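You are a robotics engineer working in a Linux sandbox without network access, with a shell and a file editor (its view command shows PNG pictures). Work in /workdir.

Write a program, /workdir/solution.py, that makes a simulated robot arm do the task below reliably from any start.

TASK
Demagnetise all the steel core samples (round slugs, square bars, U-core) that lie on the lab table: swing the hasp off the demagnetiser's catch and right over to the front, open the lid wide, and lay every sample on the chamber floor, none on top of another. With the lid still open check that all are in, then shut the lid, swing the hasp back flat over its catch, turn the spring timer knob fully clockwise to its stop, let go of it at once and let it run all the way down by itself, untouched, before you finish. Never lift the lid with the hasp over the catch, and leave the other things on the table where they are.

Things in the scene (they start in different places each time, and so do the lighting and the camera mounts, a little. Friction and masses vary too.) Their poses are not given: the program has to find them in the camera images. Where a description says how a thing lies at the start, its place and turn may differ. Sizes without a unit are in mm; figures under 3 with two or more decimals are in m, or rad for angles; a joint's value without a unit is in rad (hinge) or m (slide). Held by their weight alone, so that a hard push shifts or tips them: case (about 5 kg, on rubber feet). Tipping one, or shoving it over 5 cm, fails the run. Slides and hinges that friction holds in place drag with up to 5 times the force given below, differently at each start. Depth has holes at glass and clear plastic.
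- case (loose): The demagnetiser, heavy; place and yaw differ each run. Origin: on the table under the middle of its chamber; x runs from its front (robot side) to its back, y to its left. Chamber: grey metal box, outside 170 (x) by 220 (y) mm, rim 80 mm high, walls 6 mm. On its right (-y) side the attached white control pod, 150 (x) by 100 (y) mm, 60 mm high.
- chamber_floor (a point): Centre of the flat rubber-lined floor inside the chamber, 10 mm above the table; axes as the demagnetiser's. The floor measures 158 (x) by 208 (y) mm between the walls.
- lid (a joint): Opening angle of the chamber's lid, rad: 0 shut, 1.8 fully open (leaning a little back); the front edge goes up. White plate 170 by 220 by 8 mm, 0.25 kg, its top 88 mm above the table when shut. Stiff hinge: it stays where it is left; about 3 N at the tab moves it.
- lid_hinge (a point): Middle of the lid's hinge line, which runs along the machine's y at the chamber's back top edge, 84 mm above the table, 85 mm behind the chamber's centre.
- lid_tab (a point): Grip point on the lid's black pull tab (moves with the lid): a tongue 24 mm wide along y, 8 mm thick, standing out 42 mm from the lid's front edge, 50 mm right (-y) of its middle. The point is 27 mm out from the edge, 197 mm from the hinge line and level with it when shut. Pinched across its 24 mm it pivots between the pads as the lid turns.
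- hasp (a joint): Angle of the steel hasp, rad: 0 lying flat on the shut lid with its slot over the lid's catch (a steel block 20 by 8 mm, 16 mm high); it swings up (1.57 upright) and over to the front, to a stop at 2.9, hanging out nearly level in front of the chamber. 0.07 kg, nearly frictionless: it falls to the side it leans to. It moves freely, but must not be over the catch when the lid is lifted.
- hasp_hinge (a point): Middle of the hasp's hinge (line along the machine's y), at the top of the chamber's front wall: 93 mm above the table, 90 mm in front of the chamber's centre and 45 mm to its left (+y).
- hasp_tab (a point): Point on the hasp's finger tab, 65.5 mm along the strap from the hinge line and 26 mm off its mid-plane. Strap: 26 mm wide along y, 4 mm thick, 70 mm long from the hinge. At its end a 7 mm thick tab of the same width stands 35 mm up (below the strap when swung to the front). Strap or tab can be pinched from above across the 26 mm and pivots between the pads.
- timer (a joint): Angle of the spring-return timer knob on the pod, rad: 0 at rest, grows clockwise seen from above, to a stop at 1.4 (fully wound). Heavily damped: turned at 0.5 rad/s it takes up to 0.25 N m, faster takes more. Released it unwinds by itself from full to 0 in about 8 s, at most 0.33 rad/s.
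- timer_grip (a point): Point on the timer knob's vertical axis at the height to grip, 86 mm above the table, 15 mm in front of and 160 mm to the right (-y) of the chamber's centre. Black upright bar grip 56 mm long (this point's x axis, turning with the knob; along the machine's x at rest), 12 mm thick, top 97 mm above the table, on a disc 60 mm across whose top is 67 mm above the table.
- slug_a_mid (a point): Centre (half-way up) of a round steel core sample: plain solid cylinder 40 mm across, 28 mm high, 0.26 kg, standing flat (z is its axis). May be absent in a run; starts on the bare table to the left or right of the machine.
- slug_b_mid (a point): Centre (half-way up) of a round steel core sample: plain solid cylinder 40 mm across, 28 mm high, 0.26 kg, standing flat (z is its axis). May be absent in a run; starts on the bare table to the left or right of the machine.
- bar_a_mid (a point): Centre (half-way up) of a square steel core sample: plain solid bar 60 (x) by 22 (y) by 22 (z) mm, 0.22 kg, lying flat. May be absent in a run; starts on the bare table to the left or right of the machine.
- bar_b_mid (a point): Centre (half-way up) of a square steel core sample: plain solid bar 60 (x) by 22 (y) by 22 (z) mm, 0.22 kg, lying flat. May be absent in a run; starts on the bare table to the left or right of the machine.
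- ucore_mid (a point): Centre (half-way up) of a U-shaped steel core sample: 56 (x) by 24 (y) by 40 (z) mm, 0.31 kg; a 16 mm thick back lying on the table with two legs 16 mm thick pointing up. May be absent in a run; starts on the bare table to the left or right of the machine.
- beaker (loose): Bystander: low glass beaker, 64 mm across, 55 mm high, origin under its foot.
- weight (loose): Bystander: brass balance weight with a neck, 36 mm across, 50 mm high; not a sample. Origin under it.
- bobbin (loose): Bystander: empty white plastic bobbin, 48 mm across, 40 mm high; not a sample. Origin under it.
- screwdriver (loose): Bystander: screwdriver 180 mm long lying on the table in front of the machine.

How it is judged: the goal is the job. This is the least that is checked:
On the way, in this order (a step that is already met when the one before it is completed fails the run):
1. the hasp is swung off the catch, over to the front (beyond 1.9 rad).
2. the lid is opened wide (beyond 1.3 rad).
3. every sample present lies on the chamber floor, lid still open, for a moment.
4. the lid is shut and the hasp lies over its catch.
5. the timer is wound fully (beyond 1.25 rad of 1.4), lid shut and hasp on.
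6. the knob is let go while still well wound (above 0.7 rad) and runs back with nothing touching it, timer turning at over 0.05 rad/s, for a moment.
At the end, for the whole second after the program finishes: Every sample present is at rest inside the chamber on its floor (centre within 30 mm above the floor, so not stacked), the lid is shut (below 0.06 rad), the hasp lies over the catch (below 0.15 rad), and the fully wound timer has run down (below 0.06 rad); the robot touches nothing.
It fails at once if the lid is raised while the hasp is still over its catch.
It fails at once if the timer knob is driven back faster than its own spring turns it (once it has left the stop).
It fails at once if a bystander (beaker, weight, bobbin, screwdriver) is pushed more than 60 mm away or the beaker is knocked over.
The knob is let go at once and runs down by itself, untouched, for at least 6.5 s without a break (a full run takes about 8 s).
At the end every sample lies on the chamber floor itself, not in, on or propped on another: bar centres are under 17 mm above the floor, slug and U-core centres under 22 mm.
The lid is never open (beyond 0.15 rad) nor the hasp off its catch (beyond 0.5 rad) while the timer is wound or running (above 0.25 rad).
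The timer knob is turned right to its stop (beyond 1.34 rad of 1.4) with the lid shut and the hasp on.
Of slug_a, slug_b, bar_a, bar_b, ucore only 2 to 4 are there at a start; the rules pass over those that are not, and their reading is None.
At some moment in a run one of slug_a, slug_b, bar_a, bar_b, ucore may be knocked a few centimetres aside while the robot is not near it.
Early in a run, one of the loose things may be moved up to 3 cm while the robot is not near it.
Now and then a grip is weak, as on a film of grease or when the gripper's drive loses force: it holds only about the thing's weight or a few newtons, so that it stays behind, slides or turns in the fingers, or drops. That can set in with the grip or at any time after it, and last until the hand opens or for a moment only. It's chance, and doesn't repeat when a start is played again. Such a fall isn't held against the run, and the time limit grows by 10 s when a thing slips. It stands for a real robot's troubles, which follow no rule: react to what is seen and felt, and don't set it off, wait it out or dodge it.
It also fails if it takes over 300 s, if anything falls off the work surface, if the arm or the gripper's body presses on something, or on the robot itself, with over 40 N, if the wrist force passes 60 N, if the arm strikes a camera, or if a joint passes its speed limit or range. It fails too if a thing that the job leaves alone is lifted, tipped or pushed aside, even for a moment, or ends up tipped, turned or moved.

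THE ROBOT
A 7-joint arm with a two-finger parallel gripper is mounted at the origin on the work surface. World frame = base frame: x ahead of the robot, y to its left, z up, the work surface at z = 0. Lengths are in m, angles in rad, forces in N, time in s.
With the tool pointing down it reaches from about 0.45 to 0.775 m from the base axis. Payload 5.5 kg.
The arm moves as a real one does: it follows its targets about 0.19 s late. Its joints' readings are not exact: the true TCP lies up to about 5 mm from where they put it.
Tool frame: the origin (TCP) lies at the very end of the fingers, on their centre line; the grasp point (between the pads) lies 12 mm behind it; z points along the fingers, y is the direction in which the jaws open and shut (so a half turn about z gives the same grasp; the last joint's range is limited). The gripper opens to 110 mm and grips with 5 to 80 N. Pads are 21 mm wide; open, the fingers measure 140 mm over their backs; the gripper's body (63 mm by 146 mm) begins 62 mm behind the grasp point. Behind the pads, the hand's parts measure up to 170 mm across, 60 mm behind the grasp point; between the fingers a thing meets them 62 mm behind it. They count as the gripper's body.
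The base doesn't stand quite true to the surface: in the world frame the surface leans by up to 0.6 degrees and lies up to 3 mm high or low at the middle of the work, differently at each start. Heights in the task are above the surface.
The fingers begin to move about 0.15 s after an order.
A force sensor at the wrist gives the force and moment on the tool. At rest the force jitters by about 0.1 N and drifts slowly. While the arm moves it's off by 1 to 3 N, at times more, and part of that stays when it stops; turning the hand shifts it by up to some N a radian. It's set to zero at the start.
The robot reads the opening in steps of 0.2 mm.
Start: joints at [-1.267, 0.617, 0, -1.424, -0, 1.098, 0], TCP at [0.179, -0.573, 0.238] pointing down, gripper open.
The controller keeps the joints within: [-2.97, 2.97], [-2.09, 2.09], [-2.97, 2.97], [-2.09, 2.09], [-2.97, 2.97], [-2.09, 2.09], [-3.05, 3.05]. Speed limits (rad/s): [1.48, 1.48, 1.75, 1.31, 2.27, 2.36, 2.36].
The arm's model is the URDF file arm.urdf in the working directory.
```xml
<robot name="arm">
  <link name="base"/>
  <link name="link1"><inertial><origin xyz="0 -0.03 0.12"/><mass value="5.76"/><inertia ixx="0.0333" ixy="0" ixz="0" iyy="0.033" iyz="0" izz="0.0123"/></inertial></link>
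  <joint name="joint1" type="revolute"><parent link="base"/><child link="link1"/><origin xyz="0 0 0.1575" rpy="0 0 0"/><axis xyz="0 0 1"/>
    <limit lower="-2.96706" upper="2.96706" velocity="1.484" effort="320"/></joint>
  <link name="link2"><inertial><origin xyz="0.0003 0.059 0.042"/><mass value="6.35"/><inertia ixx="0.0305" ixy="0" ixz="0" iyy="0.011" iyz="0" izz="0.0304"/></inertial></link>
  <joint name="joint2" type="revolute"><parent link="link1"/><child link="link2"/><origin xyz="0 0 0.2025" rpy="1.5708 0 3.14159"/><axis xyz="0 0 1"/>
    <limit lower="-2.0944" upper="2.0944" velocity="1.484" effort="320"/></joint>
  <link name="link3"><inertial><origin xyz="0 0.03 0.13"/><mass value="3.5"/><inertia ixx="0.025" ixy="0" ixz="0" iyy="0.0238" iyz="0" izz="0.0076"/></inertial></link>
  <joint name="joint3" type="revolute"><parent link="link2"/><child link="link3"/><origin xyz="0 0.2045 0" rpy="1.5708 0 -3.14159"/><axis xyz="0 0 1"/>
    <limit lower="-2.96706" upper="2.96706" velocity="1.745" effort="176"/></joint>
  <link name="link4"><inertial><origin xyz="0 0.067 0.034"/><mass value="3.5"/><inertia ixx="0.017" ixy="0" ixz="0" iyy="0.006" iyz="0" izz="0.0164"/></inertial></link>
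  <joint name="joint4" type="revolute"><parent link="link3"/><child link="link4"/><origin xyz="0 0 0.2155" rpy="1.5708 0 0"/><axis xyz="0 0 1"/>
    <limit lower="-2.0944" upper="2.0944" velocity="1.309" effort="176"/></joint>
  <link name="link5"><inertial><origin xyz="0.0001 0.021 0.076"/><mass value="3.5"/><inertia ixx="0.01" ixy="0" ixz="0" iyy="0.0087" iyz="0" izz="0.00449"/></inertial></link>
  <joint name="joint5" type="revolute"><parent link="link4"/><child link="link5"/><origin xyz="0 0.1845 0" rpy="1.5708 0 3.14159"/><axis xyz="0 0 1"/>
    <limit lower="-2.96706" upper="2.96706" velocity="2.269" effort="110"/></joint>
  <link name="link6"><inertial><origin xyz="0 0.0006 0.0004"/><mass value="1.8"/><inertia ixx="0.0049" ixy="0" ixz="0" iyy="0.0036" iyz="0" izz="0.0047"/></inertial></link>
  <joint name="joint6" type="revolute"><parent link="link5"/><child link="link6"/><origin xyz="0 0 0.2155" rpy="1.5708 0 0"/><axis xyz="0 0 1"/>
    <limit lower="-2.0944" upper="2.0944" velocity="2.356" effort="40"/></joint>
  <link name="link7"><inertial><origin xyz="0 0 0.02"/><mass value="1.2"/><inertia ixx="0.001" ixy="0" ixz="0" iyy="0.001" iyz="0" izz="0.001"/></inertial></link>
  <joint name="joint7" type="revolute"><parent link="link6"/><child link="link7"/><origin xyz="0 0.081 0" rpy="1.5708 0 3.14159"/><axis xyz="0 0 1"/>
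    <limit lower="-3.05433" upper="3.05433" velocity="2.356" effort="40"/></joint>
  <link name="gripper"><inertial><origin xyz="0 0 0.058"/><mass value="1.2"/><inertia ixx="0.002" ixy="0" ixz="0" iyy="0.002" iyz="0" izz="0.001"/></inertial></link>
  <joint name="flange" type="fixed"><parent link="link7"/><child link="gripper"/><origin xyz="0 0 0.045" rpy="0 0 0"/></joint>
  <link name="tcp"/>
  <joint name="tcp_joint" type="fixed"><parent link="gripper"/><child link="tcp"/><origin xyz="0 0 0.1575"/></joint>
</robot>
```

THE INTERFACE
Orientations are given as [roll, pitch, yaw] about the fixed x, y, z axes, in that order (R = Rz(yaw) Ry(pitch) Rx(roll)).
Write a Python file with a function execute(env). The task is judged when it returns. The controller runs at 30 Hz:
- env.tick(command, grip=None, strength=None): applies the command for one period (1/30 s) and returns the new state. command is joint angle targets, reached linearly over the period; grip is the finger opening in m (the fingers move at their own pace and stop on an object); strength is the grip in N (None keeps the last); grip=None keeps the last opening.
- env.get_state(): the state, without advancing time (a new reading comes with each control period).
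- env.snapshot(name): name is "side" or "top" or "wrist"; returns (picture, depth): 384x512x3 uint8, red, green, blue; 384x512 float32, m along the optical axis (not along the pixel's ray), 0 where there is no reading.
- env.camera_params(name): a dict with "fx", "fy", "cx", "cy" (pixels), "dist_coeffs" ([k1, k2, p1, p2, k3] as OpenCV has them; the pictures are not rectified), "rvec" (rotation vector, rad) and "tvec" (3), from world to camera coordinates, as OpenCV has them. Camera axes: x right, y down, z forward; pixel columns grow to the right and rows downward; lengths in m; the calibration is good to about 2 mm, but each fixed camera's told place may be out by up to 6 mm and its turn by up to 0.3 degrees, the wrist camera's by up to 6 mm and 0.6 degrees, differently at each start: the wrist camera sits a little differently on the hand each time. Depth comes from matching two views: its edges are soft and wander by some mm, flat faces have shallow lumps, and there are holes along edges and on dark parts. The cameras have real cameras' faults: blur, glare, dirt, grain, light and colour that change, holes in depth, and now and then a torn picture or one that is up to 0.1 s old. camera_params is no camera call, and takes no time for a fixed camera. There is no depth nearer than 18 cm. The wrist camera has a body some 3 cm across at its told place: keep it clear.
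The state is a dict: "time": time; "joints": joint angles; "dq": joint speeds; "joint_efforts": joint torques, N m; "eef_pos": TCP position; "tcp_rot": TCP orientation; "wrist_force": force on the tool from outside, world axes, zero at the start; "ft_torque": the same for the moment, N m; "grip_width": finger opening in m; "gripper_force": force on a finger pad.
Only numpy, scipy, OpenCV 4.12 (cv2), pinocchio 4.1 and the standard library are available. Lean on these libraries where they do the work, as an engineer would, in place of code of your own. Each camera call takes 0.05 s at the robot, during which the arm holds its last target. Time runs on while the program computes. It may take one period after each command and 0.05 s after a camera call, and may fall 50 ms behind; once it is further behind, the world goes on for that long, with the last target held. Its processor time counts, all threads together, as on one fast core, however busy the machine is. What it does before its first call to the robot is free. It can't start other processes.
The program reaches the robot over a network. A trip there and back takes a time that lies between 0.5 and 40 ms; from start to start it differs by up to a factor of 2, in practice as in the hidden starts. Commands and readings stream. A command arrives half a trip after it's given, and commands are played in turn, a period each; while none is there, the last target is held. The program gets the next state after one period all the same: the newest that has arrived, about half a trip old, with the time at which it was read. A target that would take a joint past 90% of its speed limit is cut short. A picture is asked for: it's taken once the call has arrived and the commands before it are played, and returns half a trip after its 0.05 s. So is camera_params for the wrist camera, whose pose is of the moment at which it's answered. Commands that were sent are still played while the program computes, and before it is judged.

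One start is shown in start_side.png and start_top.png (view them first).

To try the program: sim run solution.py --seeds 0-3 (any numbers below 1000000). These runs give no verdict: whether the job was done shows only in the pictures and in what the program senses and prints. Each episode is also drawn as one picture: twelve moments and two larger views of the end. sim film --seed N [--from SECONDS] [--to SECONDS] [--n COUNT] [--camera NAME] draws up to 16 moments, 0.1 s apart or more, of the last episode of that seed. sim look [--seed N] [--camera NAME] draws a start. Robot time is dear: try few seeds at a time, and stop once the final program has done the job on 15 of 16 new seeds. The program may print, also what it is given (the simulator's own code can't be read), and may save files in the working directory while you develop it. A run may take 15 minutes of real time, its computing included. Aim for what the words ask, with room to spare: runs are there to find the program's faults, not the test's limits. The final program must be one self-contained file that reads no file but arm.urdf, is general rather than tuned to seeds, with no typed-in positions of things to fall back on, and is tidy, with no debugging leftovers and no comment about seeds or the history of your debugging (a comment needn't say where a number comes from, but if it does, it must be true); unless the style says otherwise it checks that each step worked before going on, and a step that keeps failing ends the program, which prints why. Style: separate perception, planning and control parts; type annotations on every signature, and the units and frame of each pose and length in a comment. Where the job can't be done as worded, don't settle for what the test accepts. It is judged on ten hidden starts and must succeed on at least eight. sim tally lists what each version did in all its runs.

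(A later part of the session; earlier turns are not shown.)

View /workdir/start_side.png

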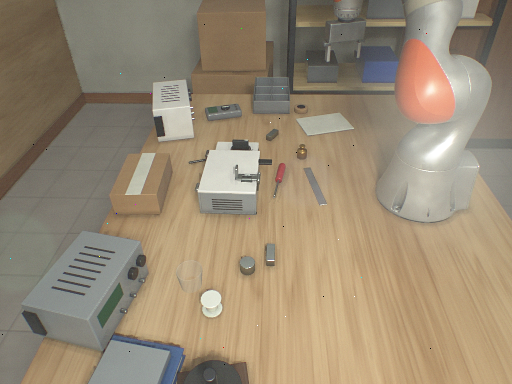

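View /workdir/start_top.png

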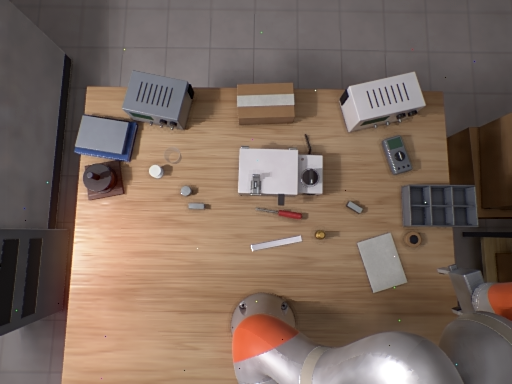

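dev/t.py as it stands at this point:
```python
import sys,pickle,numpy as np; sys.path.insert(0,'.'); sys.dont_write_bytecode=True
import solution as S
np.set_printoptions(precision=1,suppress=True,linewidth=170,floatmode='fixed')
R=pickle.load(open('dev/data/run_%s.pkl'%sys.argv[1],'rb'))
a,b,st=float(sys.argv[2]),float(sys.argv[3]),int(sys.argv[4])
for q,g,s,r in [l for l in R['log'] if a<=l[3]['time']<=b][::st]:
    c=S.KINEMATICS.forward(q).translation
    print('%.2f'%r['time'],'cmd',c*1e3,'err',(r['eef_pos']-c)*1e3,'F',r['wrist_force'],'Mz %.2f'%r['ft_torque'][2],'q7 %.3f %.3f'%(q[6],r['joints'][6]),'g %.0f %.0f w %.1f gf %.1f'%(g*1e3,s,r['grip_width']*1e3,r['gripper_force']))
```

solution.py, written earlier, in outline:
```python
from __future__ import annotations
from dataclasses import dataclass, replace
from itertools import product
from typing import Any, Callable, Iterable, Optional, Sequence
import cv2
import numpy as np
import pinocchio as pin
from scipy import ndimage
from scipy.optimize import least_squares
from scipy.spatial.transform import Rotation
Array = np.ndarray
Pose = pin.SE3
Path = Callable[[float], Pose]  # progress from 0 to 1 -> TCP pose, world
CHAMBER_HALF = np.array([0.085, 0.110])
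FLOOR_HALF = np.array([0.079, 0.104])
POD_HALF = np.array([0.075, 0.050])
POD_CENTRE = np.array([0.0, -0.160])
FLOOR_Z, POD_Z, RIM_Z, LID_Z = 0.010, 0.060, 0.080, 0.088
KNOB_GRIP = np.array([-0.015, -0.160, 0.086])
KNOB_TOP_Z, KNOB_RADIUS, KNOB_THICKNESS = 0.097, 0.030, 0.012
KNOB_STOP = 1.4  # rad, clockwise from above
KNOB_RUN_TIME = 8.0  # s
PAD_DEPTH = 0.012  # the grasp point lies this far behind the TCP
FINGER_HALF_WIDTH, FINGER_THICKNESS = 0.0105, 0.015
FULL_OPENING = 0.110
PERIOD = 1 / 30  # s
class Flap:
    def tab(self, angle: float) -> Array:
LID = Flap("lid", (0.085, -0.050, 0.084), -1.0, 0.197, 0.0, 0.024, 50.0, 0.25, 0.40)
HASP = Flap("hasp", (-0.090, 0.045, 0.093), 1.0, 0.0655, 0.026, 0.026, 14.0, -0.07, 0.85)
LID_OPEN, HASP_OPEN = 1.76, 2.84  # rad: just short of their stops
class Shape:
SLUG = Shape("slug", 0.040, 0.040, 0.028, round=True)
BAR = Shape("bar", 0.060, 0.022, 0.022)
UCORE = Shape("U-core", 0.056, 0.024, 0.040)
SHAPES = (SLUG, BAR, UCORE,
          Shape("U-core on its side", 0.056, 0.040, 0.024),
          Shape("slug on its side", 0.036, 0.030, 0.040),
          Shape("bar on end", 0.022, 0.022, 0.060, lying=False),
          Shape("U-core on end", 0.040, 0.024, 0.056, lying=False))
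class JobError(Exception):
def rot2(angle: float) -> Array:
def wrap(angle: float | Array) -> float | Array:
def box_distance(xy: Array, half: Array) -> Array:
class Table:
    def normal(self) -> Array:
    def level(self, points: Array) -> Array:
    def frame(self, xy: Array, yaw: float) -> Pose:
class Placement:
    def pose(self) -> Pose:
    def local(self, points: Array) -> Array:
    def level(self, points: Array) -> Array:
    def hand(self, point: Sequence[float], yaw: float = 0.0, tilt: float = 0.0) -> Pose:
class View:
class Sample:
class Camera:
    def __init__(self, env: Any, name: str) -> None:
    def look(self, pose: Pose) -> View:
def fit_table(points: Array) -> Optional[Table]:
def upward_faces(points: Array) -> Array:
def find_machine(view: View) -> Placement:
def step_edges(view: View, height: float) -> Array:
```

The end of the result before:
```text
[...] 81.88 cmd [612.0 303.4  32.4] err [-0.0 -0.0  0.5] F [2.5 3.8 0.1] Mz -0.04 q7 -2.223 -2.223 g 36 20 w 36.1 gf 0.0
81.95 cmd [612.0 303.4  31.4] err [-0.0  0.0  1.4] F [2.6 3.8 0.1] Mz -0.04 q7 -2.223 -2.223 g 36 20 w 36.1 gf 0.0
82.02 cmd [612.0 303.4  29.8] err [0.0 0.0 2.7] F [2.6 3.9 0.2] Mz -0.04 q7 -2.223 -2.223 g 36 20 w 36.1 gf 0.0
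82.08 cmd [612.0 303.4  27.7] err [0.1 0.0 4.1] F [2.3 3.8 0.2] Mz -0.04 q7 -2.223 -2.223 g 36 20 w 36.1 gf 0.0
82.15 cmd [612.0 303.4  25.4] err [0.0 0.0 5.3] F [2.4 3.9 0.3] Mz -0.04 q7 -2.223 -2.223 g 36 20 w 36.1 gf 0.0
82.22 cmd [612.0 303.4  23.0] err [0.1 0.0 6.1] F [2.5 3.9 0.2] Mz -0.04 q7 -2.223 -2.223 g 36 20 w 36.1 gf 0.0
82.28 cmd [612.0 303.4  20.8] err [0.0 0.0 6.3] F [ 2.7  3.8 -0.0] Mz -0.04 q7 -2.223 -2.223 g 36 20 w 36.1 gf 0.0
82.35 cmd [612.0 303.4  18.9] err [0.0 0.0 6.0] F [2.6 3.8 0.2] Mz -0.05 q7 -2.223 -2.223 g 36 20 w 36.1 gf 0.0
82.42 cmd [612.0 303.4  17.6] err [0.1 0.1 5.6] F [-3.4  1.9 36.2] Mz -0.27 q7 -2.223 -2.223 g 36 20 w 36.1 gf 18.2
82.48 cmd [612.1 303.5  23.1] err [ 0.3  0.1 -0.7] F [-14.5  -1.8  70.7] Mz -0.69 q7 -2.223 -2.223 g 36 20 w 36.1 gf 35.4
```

```bash
cd /workdir; cat > dev/a2.py <<'EOF'
import sys,pickle,numpy as np,cv2; sys.path.insert(0,'.'); sys.dont_write_bytecode=True
import solution as S, pinocchio as pin
np.set_printoptions(precision=3,suppress=True,linewidth=170)
R=pickle.load(open('dev/data/run_47688.pkl','rb'))
L=R['log']
for (t0,t1) in ((18.5,18.74),(82.3,82.49)):
    a=[l for l in L if l[3]['time']<=t0][-1][3]; b=[l for l in L if l[3]['time']<=t1][-1][3]
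    T=S.KINEMATICS.forward(b['joints']); F=T.rotation.T@(b['wrist_force']-a['wrist_force']); M=T.rotation.T@(b['ft_torque']-a['ft_torque'])
    p=np.cross(F,M)/(F@F); print(F,M,[ (p+F*(z-p[2])/F[2]) for z in (0,.1,.157)])
m=R['snaps'][-1]['m']; P=S.Placement(m[0],m[1],S.Table(0,0,0)); print(P.local(T.translation), P.pose.rotation.T@T.rotation)
EOF
python3 dev/a2.py; sim film --seed 4 --from 82 --to 82.5 --n 2 --camera side; sim film --seed 4 --from 5.5 --to 13 --n 4 --camera side
cat > dev/lib.py <<'EOF'
import sys,pickle,numpy as np,cv2; sys.path.insert(0,'/workdir'); sys.dont_write_bytecode=True
import solution as S, pinocchio as pin
np.set_printoptions(precision=4,suppress=True,linewidth=170)
class E:
    def __init__(s,R): s.R=R
    def camera_params(s,n): return s.R['cams'][n]
    def snapshot(s,n): return s.o['im'],s.o['d']
def load(n):
    R=pickle.load(open('/workdir/dev/data/run_%s.pkl'%n,'rb')); e=E(R); C={k:S.Camera(e,k) for k in ('top','wrist')}
    def view(i):
        e.o=R['snaps'][i]; v=C[e.o['name']].look(pin.SE3(e.o['pose'])); m=e.o['m']
        return v,(None if m is None else S.Placement(m[0],m[1],v.table))
    return R,view
def hm(v,lo=-.01,hi=.11):
    z=v.points[...,2]; im=cv2.applyColorMap(np.clip((np.nan_to_num(z)-lo)/(hi-lo)*255,0,255).astype(np.uint8),cv2.COLORMAP_TURBO); im[~v.upward]=255; im[np.isnan(z)]=0; return im
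def sheet(n,idx,f='a.png'):
    R,view=load(n); t=[]
    for i in idx:
        v,m=view(i); im=np.hstack([v.colour[...,::-1],hm(v)]).copy(); cv2.putText(im,'%d t=%.1f'%(i,R['snaps'][i]['t']),(5,370),0,.7,(0,255,255),2); t.append(im)
    if len(t)%2: t.append(t[0]*0)
    cv2.imwrite(f,np.vstack([np.hstack(t[i:i+2]) for i in range(0,len(t),2)]))
if __name__=='__main__': sheet(sys.argv[1],[int(x) for x in sys.argv[2:]])
EOF
python3 dev/lib.py 47688 7 8 9 10 13 15 16 18
```

View /workdir/a.png

```text
[  7.278  -3.185 -26.86 ] [ 0.247  1.502 -0.056] [array([ 0.056, -0.01 ,  0.   ]), array([0.029, 0.002, 0.1  ]), array([0.013, 0.009, 0.157])]
[-13.091  12.487 -70.726] [-5.068 -1.531  0.66 ] [array([-0.022,  0.072,  0.   ]), array([-0.003,  0.054,  0.1  ]), array([0.007, 0.044, 0.157])]
[0.02  0.152 0.022] [[ 0.95  -0.312 -0.001]
 [-0.312 -0.95   0.004]
 [-0.002 -0.003 -1.   ]]
picture: /workdir/pics/part_0_4.png
picture: /workdir/pics/part_1_4.png
```

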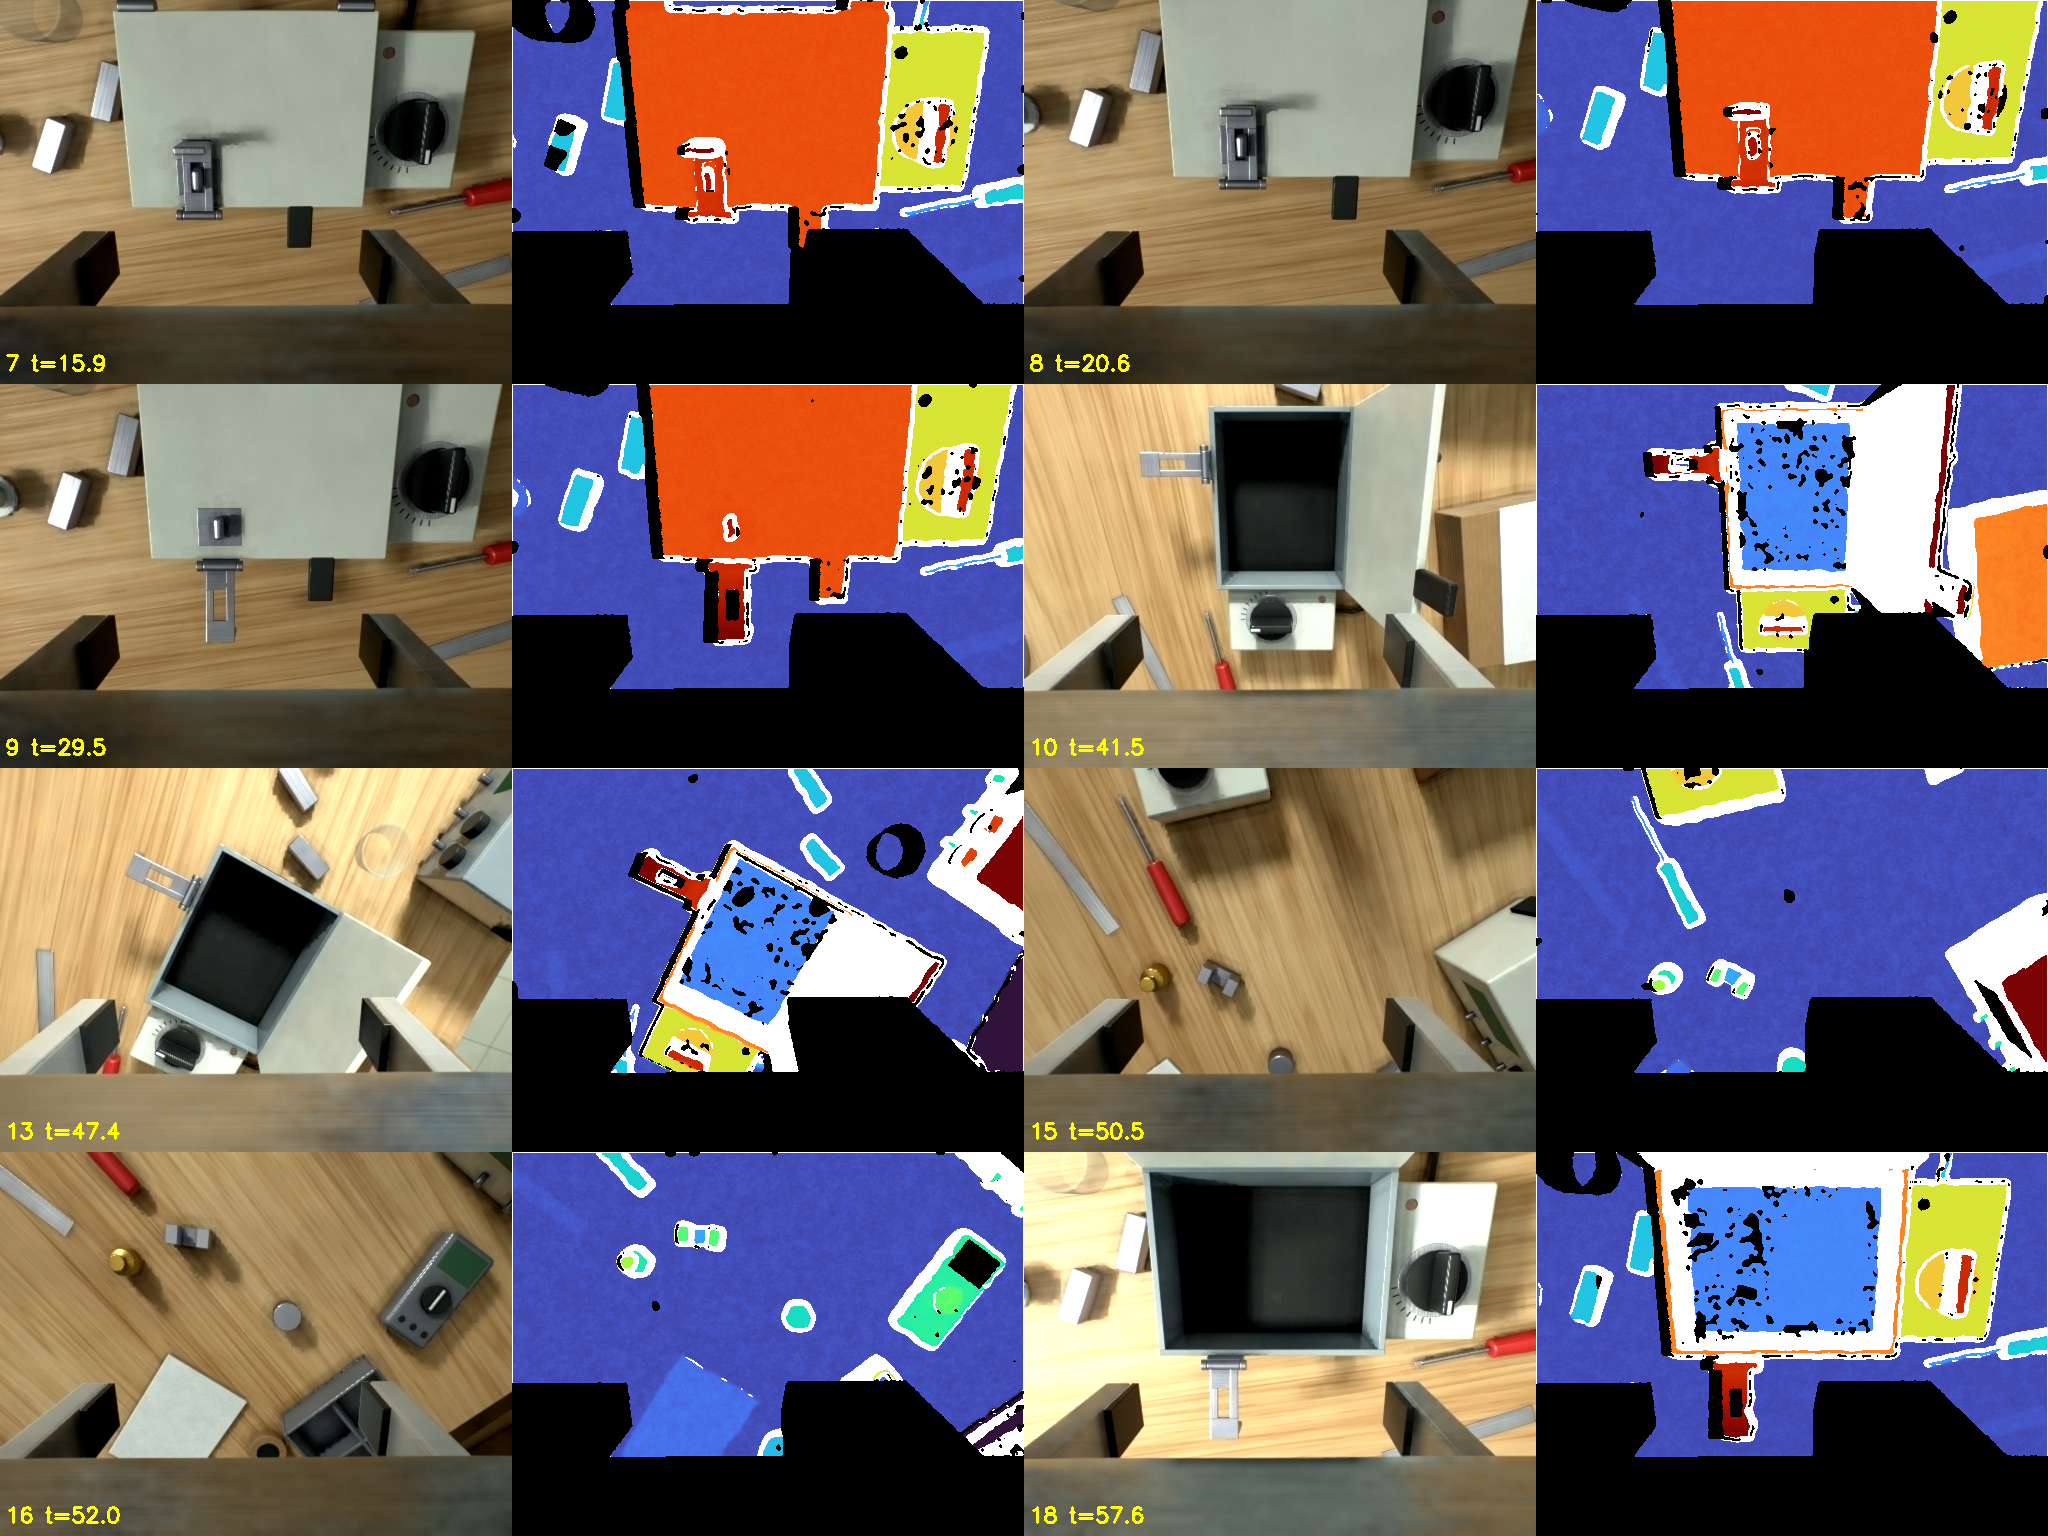

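```bash
cd /workdir; cat > dev/probe2.py <<'EOF'
import sys; sys.path.insert(0,'/workdir'); sys.dont_write_bytecode=True
import solution as S, numpy as np, cv2, pickle
def execute(env):
    a=S.Arm(env,S.KINEMATICS); out=[]
    a.move(S.from_polar([.6,-1.0,.45,0,0,0])); 
    for tw,g in ((np.pi/2-0.0,0.11),(np.pi/2,0.036),(0,0.036)):
        p=S.to_polar(S.Pose(np.eye(3),np.array([.42,.55,.42]))); p[3:]=[tw-p[1],0,0]
        a.set_jaws(g); a.move(S.from_polar(p),.5); a.settle(); a.await_jaws()
        out.append((env.snapshot('side'),a.pose.homogeneous,env.camera_params('side')))
    pickle.dump(out,open('dev/data/hand.pkl','wb'))
EOF
sim run dev/probe2.py --seeds 4; python3 - <<'EOF'
import pickle,cv2,numpy as np
T=[]
for (im,d),H,c in pickle.load(open('/workdir/dev/data/hand.pkl','rb')):
    K=np.array([[c['fx'],0,c['cx']],[0,c['fy'],c['cy']],[0,0,1]])
    # orthographic resample on the tool plane facing the camera
    ax=1 if abs(H[0,1])>.5 else 0
    u,v=np.meshgrid(np.arange(-.13,.13,.0004),np.arange(-.24,.03,.0004)); P=np.zeros(u.shape+(3,)); P[...,ax]=u; P[...,2]=v
    W=P.reshape(-1,3)@H[:3,:3].T+H[:3,3]
    px=cv2.projectPoints(W,c['rvec'],c['tvec'],K,c['dist_coeffs'])[0].reshape(u.shape+(2,)).astype(np.float32)
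    o=cv2.remap(im[...,::-1],px[...,0],px[...,1],cv2.INTER_CUBIC); o[::50,::5]=(0,255,255); o[::5,25::50]=(0,255,255); T.append(o)
cv2.imwrite('/workdir/b.png',np.hstack(T))
EOF
```

View /workdir/b.png

```text
seed 4: ran (8.87 s)
  peaks (forces smoothed over 0.04 s; joint_speed as a share of its limit): {'wrist_N': 1.88, 'joint_speed': 0.64}
seed 4 drawn, picture: /workdir/pics/film_3_4.png
1 run
```

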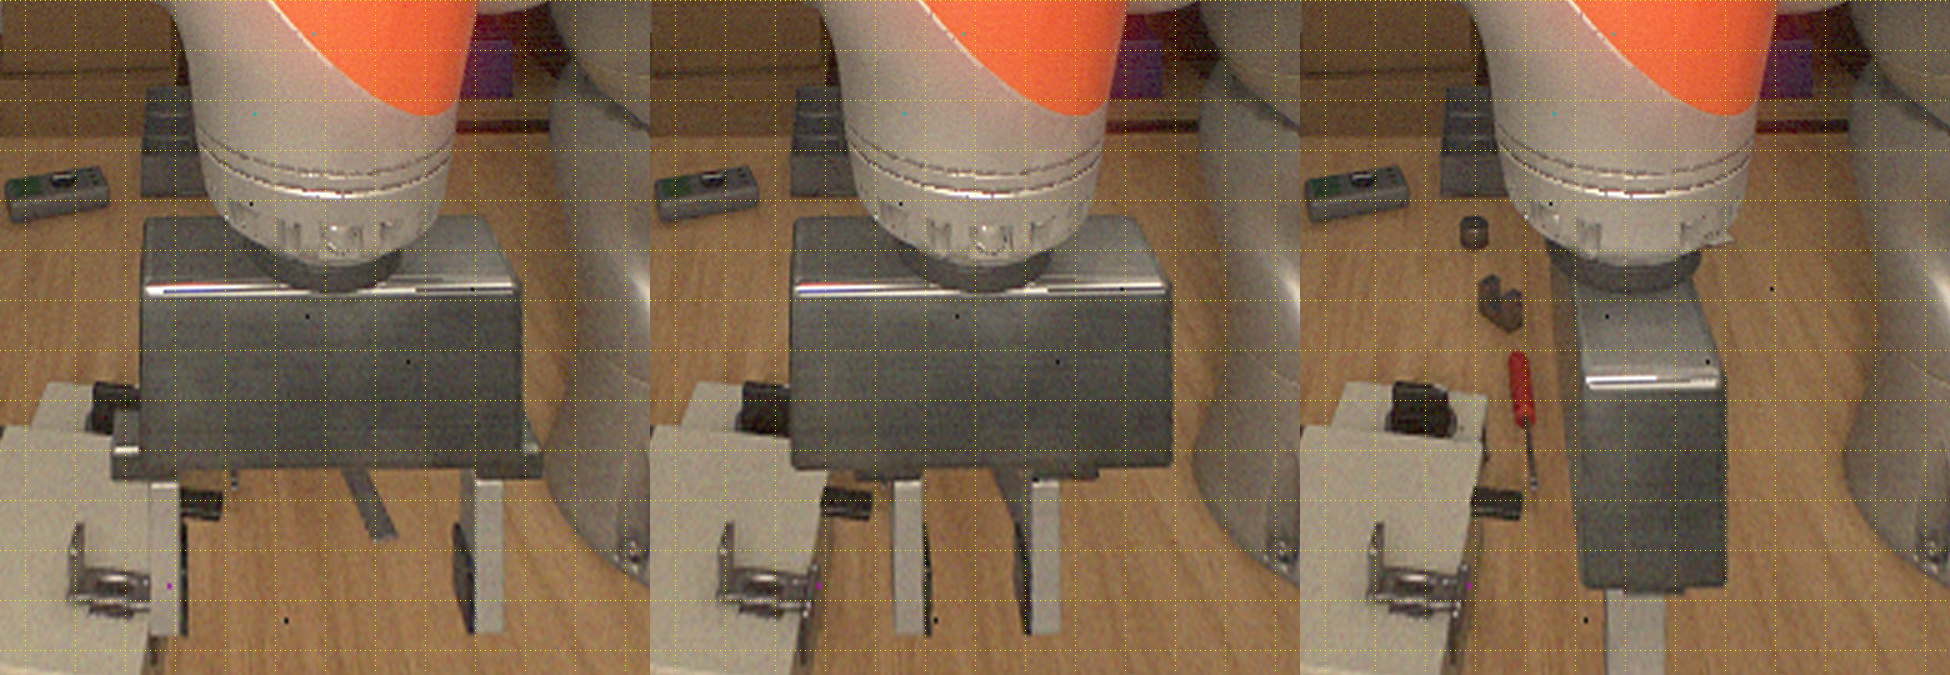

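```bash
cd /workdir; cat > dev/a3.py <<'EOF'
from lib import *
R,view=load(47688)
for i in range(1,len(R['snaps'])):
    v,m=view(i); lid=R['snaps'][i]['lid']
    f=S.fit_machine(v,m,lid<.05 and i!=10)
    print(i,'t=%.1f'%R['snaps'][i]['t'],m.xy,'%.4f'%m.yaw,None if f is None else (f.xy,round(f.yaw,4)),v.table.frame(m.xy,0).translation[2].round(4))
    if i>10:
      for fc in S.steel_faces(v,S.off_machine(v.points,m),0):
        o=S.outline(fc[:,:2]); print('     ',o[0],'%.1f %.1f h %.1f'%(o[2]*1e3,o[3]*1e3,np.percentile(fc[:,2],75)*1e3))
v,m=view(10); P=m.local(v.points[np.isfinite(v.points[...,2])]); k=(abs(P[:,1])<.03)&(P[:,2]>.12)&(P[:,2]<.22)&(P[:,0]<.14); c=np.polyfit(P[k,2],P[k,0],1); print('lid',np.pi/2+np.arctan(c[0]),np.polyval(c,.084))
v,m=view(7); m=S.fit_machine(v,m,True); 
for h in (.088,.06):
    e=m.local(S.step_edges(v,h)); 
    for ax in (0,1):
        H,b=np.histogram(e[:,ax],np.arange(-.25,.25,.001)); print(h,ax,[(round(b[j]*1e3+.5,1),H[j]) for j in np.where(H>25)[0]])
k=m.local(v.points[abs(v.points[...,2]-.097)<.003]); k=k[abs(k[:,1]+.16)<.03]; print(S.outline(k[:,:2]))
EOF
cd dev; python3 a3.py; cd ..; python3 dev/lib.py 47688 1 2 3 19 20 21;python3 dev/t.py 47688 69 74 3
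```

View /workdir/a.png

```text
69.00 cmd [528.2 111.5 136.0] err [10.0 25.7 -0.0] F [ 2.9 -1.8 -1.9] Mz -0.02 q7 0.372 0.459 g 0 45 w 21.7 gf 45.0
69.10 cmd [525.2 104.3 136.0] err [ 7.8 18.8 -0.1] F [ 2.5 -2.1 -2.6] Mz -0.02 q7 0.347 0.412 g 0 45 w 21.7 gf 45.0
69.20 cmd [523.7 101.1 136.0] err [ 5.0 11.6 -0.1] F [ 1.9 -2.7 -2.5] Mz -0.02 q7 0.336 0.377 g 0 45 w 21.7 gf 45.0
69.30 cmd [523.6 100.8 135.4] err [2.2 5.1 0.5] F [ 2.0 -2.0 -2.6] Mz -0.02 q7 0.335 0.353 g 0 45 w 21.7 gf 45.0
69.40 cmd [523.6 100.8 132.3] err [0.9 1.8 3.4] F [ 2.6 -1.3 -1.8] Mz -0.02 q7 0.335 0.342 g 0 45 w 21.7 gf 45.0
69.50 cmd [523.6 100.8 126.7] err [0.3 0.7 7.5] F [ 2.5 -1.5 -1.9] Mz -0.02 q7 0.335 0.337 g 0 45 w 21.7 gf 45.0
69.60 cmd [523.6 100.8 118.9] err [ 0.1  0.2 11.8] F [ 2.6 -1.2 -1.9] Mz -0.02 q7 0.335 0.336 g 0 45 w 21.7 gf 45.0
69.70 cmd [523.6 100.8 109.3] err [ 0.1  0.1 15.7] F [ 2.3 -1.3 -2.1] Mz -0.02 q7 0.335 0.335 g 0 45 w 21.7 gf 45.0
69.80 cmd [523.6 100.8  98.3] err [ 0.1  0.0 18.9] F [ 2.5 -1.0 -1.9] Mz -0.02 q7 0.335 0.335 g 0 45 w 21.7 gf 45.0
69.90 cmd [523.6 100.8  86.5] err [ 0.0  0.0 21.1] F [ 2.3 -0.9 -2.5] Mz -0.02 q7 0.334 0.335 g 0 45 w 21.7 gf 45.0
70.00 cmd [523.6 100.8  74.6] err [ 0.1  0.0 22.3] F [ 2.8 -1.6 -2.1] Mz -0.02 q7 0.334 0.335 g 0 45 w 21.7 gf 45.0
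70.10 cmd [523.6 100.8  63.0] err [ 0.1  0.0 22.4] F [ 2.5 -1.7 -3.0] Mz -0.02 q7 0.334 0.334 g 0 45 w 21.7 gf 45.0
70.20 cmd [523.6 100.8  52.4] err [ 0.1  0.0 21.4] F [ 2.2 -1.5 -2.8] Mz -0.02 q7 0.334 0.334 g 0 45 w 21.7 gf 45.0
70.30 cmd [523.6 100.8  43.3] err [ 0.0  0.0 19.2] F [ 2.7 -1.3 -2.8] Mz -0.02 q7 0.334 0.334 g 0 45 w 21.7 gf 45.0
70.40 cmd [523.6 100.8  36.2] err [ 0.0  0.0 16.2] F [ 2.8 -1.6 -2.8] Mz -0.02 q7 0.334 0.334 g 0 45 w 21.7 gf 45.0
70.50 cmd [523.6 100.8  31.4] err [-0.0 -0.0 12.3] F [ 2.4 -0.6 -2.7] Mz -0.02 q7 0.334 0.334 g 0 45 w 21.7 gf 45.0
70.60 cmd [523.6 100.8  29.2] err [-0.1 -0.0  7.7] F [ 2.1 -1.3 -3.1] Mz -0.02 q7 0.334 0.334 g 0 45 w 21.7 gf 45.0
70.70 cmd [523.6 100.8  29.0] err [-0.1 -0.0  3.4] F [ 2.6 -1.0 -3.1] Mz -0.02 q7 0.334 0.334 g 0 45 w 21.7 gf 45.0
70.80 cmd [523.6 100.8  29.0] err [-0.1 -0.0  1.2] F [ 2.5 -1.2 -2.6] Mz -0.03 q7 0.334 0.334 g 0 45 w 21.7 gf 45.0
70.90 cmd [523.6 100.8  29.0] err [-0.1 -0.0  0.4] F [ 2.5 -1.0 -2.5] Mz -0.02 q7 0.334 0.334 g 0 45 w 21.7 gf 45.0
71.00 cmd [523.6 100.8  29.0] err [-0.1 -0.0  0.1] F [ 2.6 -0.9 -2.7] Mz -0.03 q7 0.334 0.334 g 0 45 w 21.7 gf 45.0
71.10 cmd [523.6 100.8  28.2] err [-0.1 -0.0  0.8] F [ 2.7 -1.0 -2.2] Mz -0.02 q7 0.334 0.334 g 0 45 w 21.7 gf 45.0
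71.20 cmd [523.6 100.8  27.4] err [-0.1  0.0  1.2] F [ 2.7 -1.2 -2.3] Mz -0.02 q7 0.334 0.334 g 0 45 w 21.7 gf 45.0
71.30 cmd [523.6 100.8  26.6] err [-0.1 -0.0  1.4] F [ 2.4 -1.1 -2.5] Mz -0.02 q7 0.334 0.334 g 0 45 w 21.7 gf 45.0
71.40 cmd [523.6 100.8  25.8] err [-0.1 -0.0  1.5] F [ 2.5 -1.0 -2.3] Mz -0.02 q7 0.334 0.334 g 0 45 w 21.7 gf 45.0
71.50 cmd [523.6 100.8  25.0] err [-0.1 -0.0  1.5] F [ 2.7 -1.0 -2.5] Mz -0.02 q7 0.334 0.334 g 0 45 w 21.7 gf 45.0
71.60 cmd [523.6 100.8  24.2] err [-0.1 -0.0  1.5] F [ 2.5 -0.9 -2.3] Mz -0.02 q7 0.334 0.334 g 0 45 w 21.7 gf 45.0
71.70 cmd [523.6 100.8  23.4] err [-0.1 -0.0  1.5] F [ 2.5 -0.9 -2.3] Mz -0.02 q7 0.334 0.334 g 0 45 w 21.7 gf 45.0
71.80 cmd [523.6 100.8  22.6] err [-0.1 -0.0  1.5] F [ 2.3 -0.8 -2.4] Mz -0.02 q7 0.334 0.334 g 0 45 w 21.7 gf 45.0
71.90 cmd [523.6 100.8  21.8] err [-0.1 -0.0  1.5] F [ 2.2 -0.8 -2.1] Mz -0.02 q7 0.334 0.334 g 0 45 w 21.7 gf 45.0
72.00 cmd [523.6 100.8  21.0] err [-0.1 -0.0  1.5] F [ 2.4 -1.1 -2.2] Mz -0.03 q7 0.334 0.334 g 0 45 w 21.7 gf 45.0
72.10 cmd [523.6 100.8  20.2] err [-0.1 -0.0  1.5] F [ 2.3 -0.9 -2.1] Mz -0.02 q7 0.334 0.334 g 0 45 w 21.7 gf 45.0
72.20 cmd [523.6 100.8  19.4] err [-0.1 -0.0  1.5] F [-1.9 -1.5 15.6] Mz -0.02 q7 0.334 0.334 g 0 45 w 21.7 gf 45.0
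72.30 cmd [523.6 100.8  21.0] err [ 0.0 -0.0 -0.2] F [-7.7 -2.8 36.7] Mz -0.05 q7 0.334 0.334 g 31 20 w 21.9 gf 20.0
72.40 cmd [523.6 100.8  21.0] err [-0.0 -0.0 -0.1] F [-3.8 -2.3 18.7] Mz -0.04 q7 0.334 0.334 g 31 20 w 21.9 gf 20.0
72.50 cmd [523.6 100.8  21.0] err [0.3 1.0 0.0] F [ 5.4 20.9 -0.3] Mz -0.06 q7 0.334 0.334 g 31 20 w 27.9 gf 10.5
72.60 cmd [523.6 100.8  21.4] err [ 0.4  1.5 -0.3] F [ 6.2 20.3 -2.5] Mz -0.01 q7 0.334 0.334 g 31 20 w 30.1 gf 10.7
72.70 cmd [523.6 100.8  27.0] err [ 0.3  1.4 -5.8] F [  7.8  17.5 -10.3] Mz 0.07 q7 0.334 0.334 g 31 20 w 30.4 gf 9.4
72.80 cmd [523.6 100.8  38.9] err [ -0.1   1.0 -15.5] F [ 0.6  1.0 -0.7] Mz -0.03 q7 0.334 0.334 g 31 20 w 30.6 gf 0.7
72.90 cmd [523.6 100.8  55.4] err [ -0.1   0.0 -24.9] F [ 3.0 -1.0 -1.4] Mz -0.03 q7 0.334 0.334 g 31 20 w 30.6 gf 0.0
73.00 cmd [523.6 100.8  74.7] err [ -0.0  -0.0 -32.2] F [ 3.0 -1.4 -1.0] Mz -0.02 q7 0.334 0.334 g 31 20 w 30.6 gf 0.0
73.10 cmd [523.6 100.8  94.3] err [  0.1   0.0 -35.9] F [ 2.6 -0.2 -0.6] Mz -0.02 q7 0.335 0.334 g 31 20 w 30.6 gf 0.0
73.20 cmd [523.6 100.8 112.0] err [  0.3   0.1 -35.3] F [ 2.1 -0.7 -0.2] Mz -0.02 q7 0.335 0.334 g 31 20 w 30.6 gf 0.0
73.30 cmd [523.6 100.8 125.6] err [  0.4   0.1 -30.5] F [ 2.7 -0.7  0.1] Mz -0.02 q7 0.335 0.335 g 31 20 w 30.6 gf 0.0
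73.40 cmd [523.6 100.8 133.5] err [  0.4   0.1 -22.1] F [ 2.6 -1.2  0.8] Mz -0.02 q7 0.335 0.335 g 31 20 w 30.6 gf 0.0
73.50 cmd [523.6 100.8 135.6] err [  0.3   0.1 -11.9] F [ 2.6 -1.0  0.7] Mz -0.02 q7 0.335 0.335 g 110 20 w 30.6 gf 0.0
73.60 cmd [523.6 100.8 144.5] err [  0.2   0.0 -13.5] F [ 2.6 -0.6 -0.1] Mz -0.01 q7 0.335 0.335 g 110 20 w 30.6 gf 0.0
73.70 cmd [523.6 100.8 162.5] err [  0.0   0.0 -25.1] F [ 2.0 -1.1 -1.7] Mz -0.03 q7 0.335 0.335 g 110 20 w 44.8 gf 0.0
73.80 cmd [523.6 100.8 186.8] err [ -0.0  -0.0 -37.7] F [ 2.9 -1.3 -1.4] Mz -0.02 q7 0.335 0.335 g 110 20 w 82.9 gf 0.0
73.90 cmd [523.6 100.8 213.3] err [  0.2   0.0 -45.9] F [ 2.1 -0.7 -1.0] Mz -0.02 q7 0.335 0.335 g 110 20 w 106.6 gf 0.0
74.00 cmd [523.6 100.8 237.6] err [  0.4   0.1 -47.2] F [ 1.8 -0.8 -0.5] Mz -0.02 q7 0.336 0.335 g 110 20 w 109.6 gf 0.0
Error:   File arm.urdf does not exist
         at line 58 in /project/urdfdom/urdf_parser/src/model.cpp
Traceback (most recent call last):
  File "/workdir/dev/a3.py", line 1, in <module>
    from lib import *
  File "/workdir/dev/lib.py", line 2, in <module>
    import solution as S, pinocchio as pin
  File "/workdir/solution.py", line 1248, in <module>
    KINEMATICS = Kinematics()
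  File "/workdir/solution.py", line 483, in __init__
    self.model = pin.buildModelFromUrdf("arm.urdf")
                 ~~~~~~~~~~~~~~~~~~~~~~^^^^^^^^^^^^
ValueError: The file arm.urdf does not contain a valid URDF model.
```

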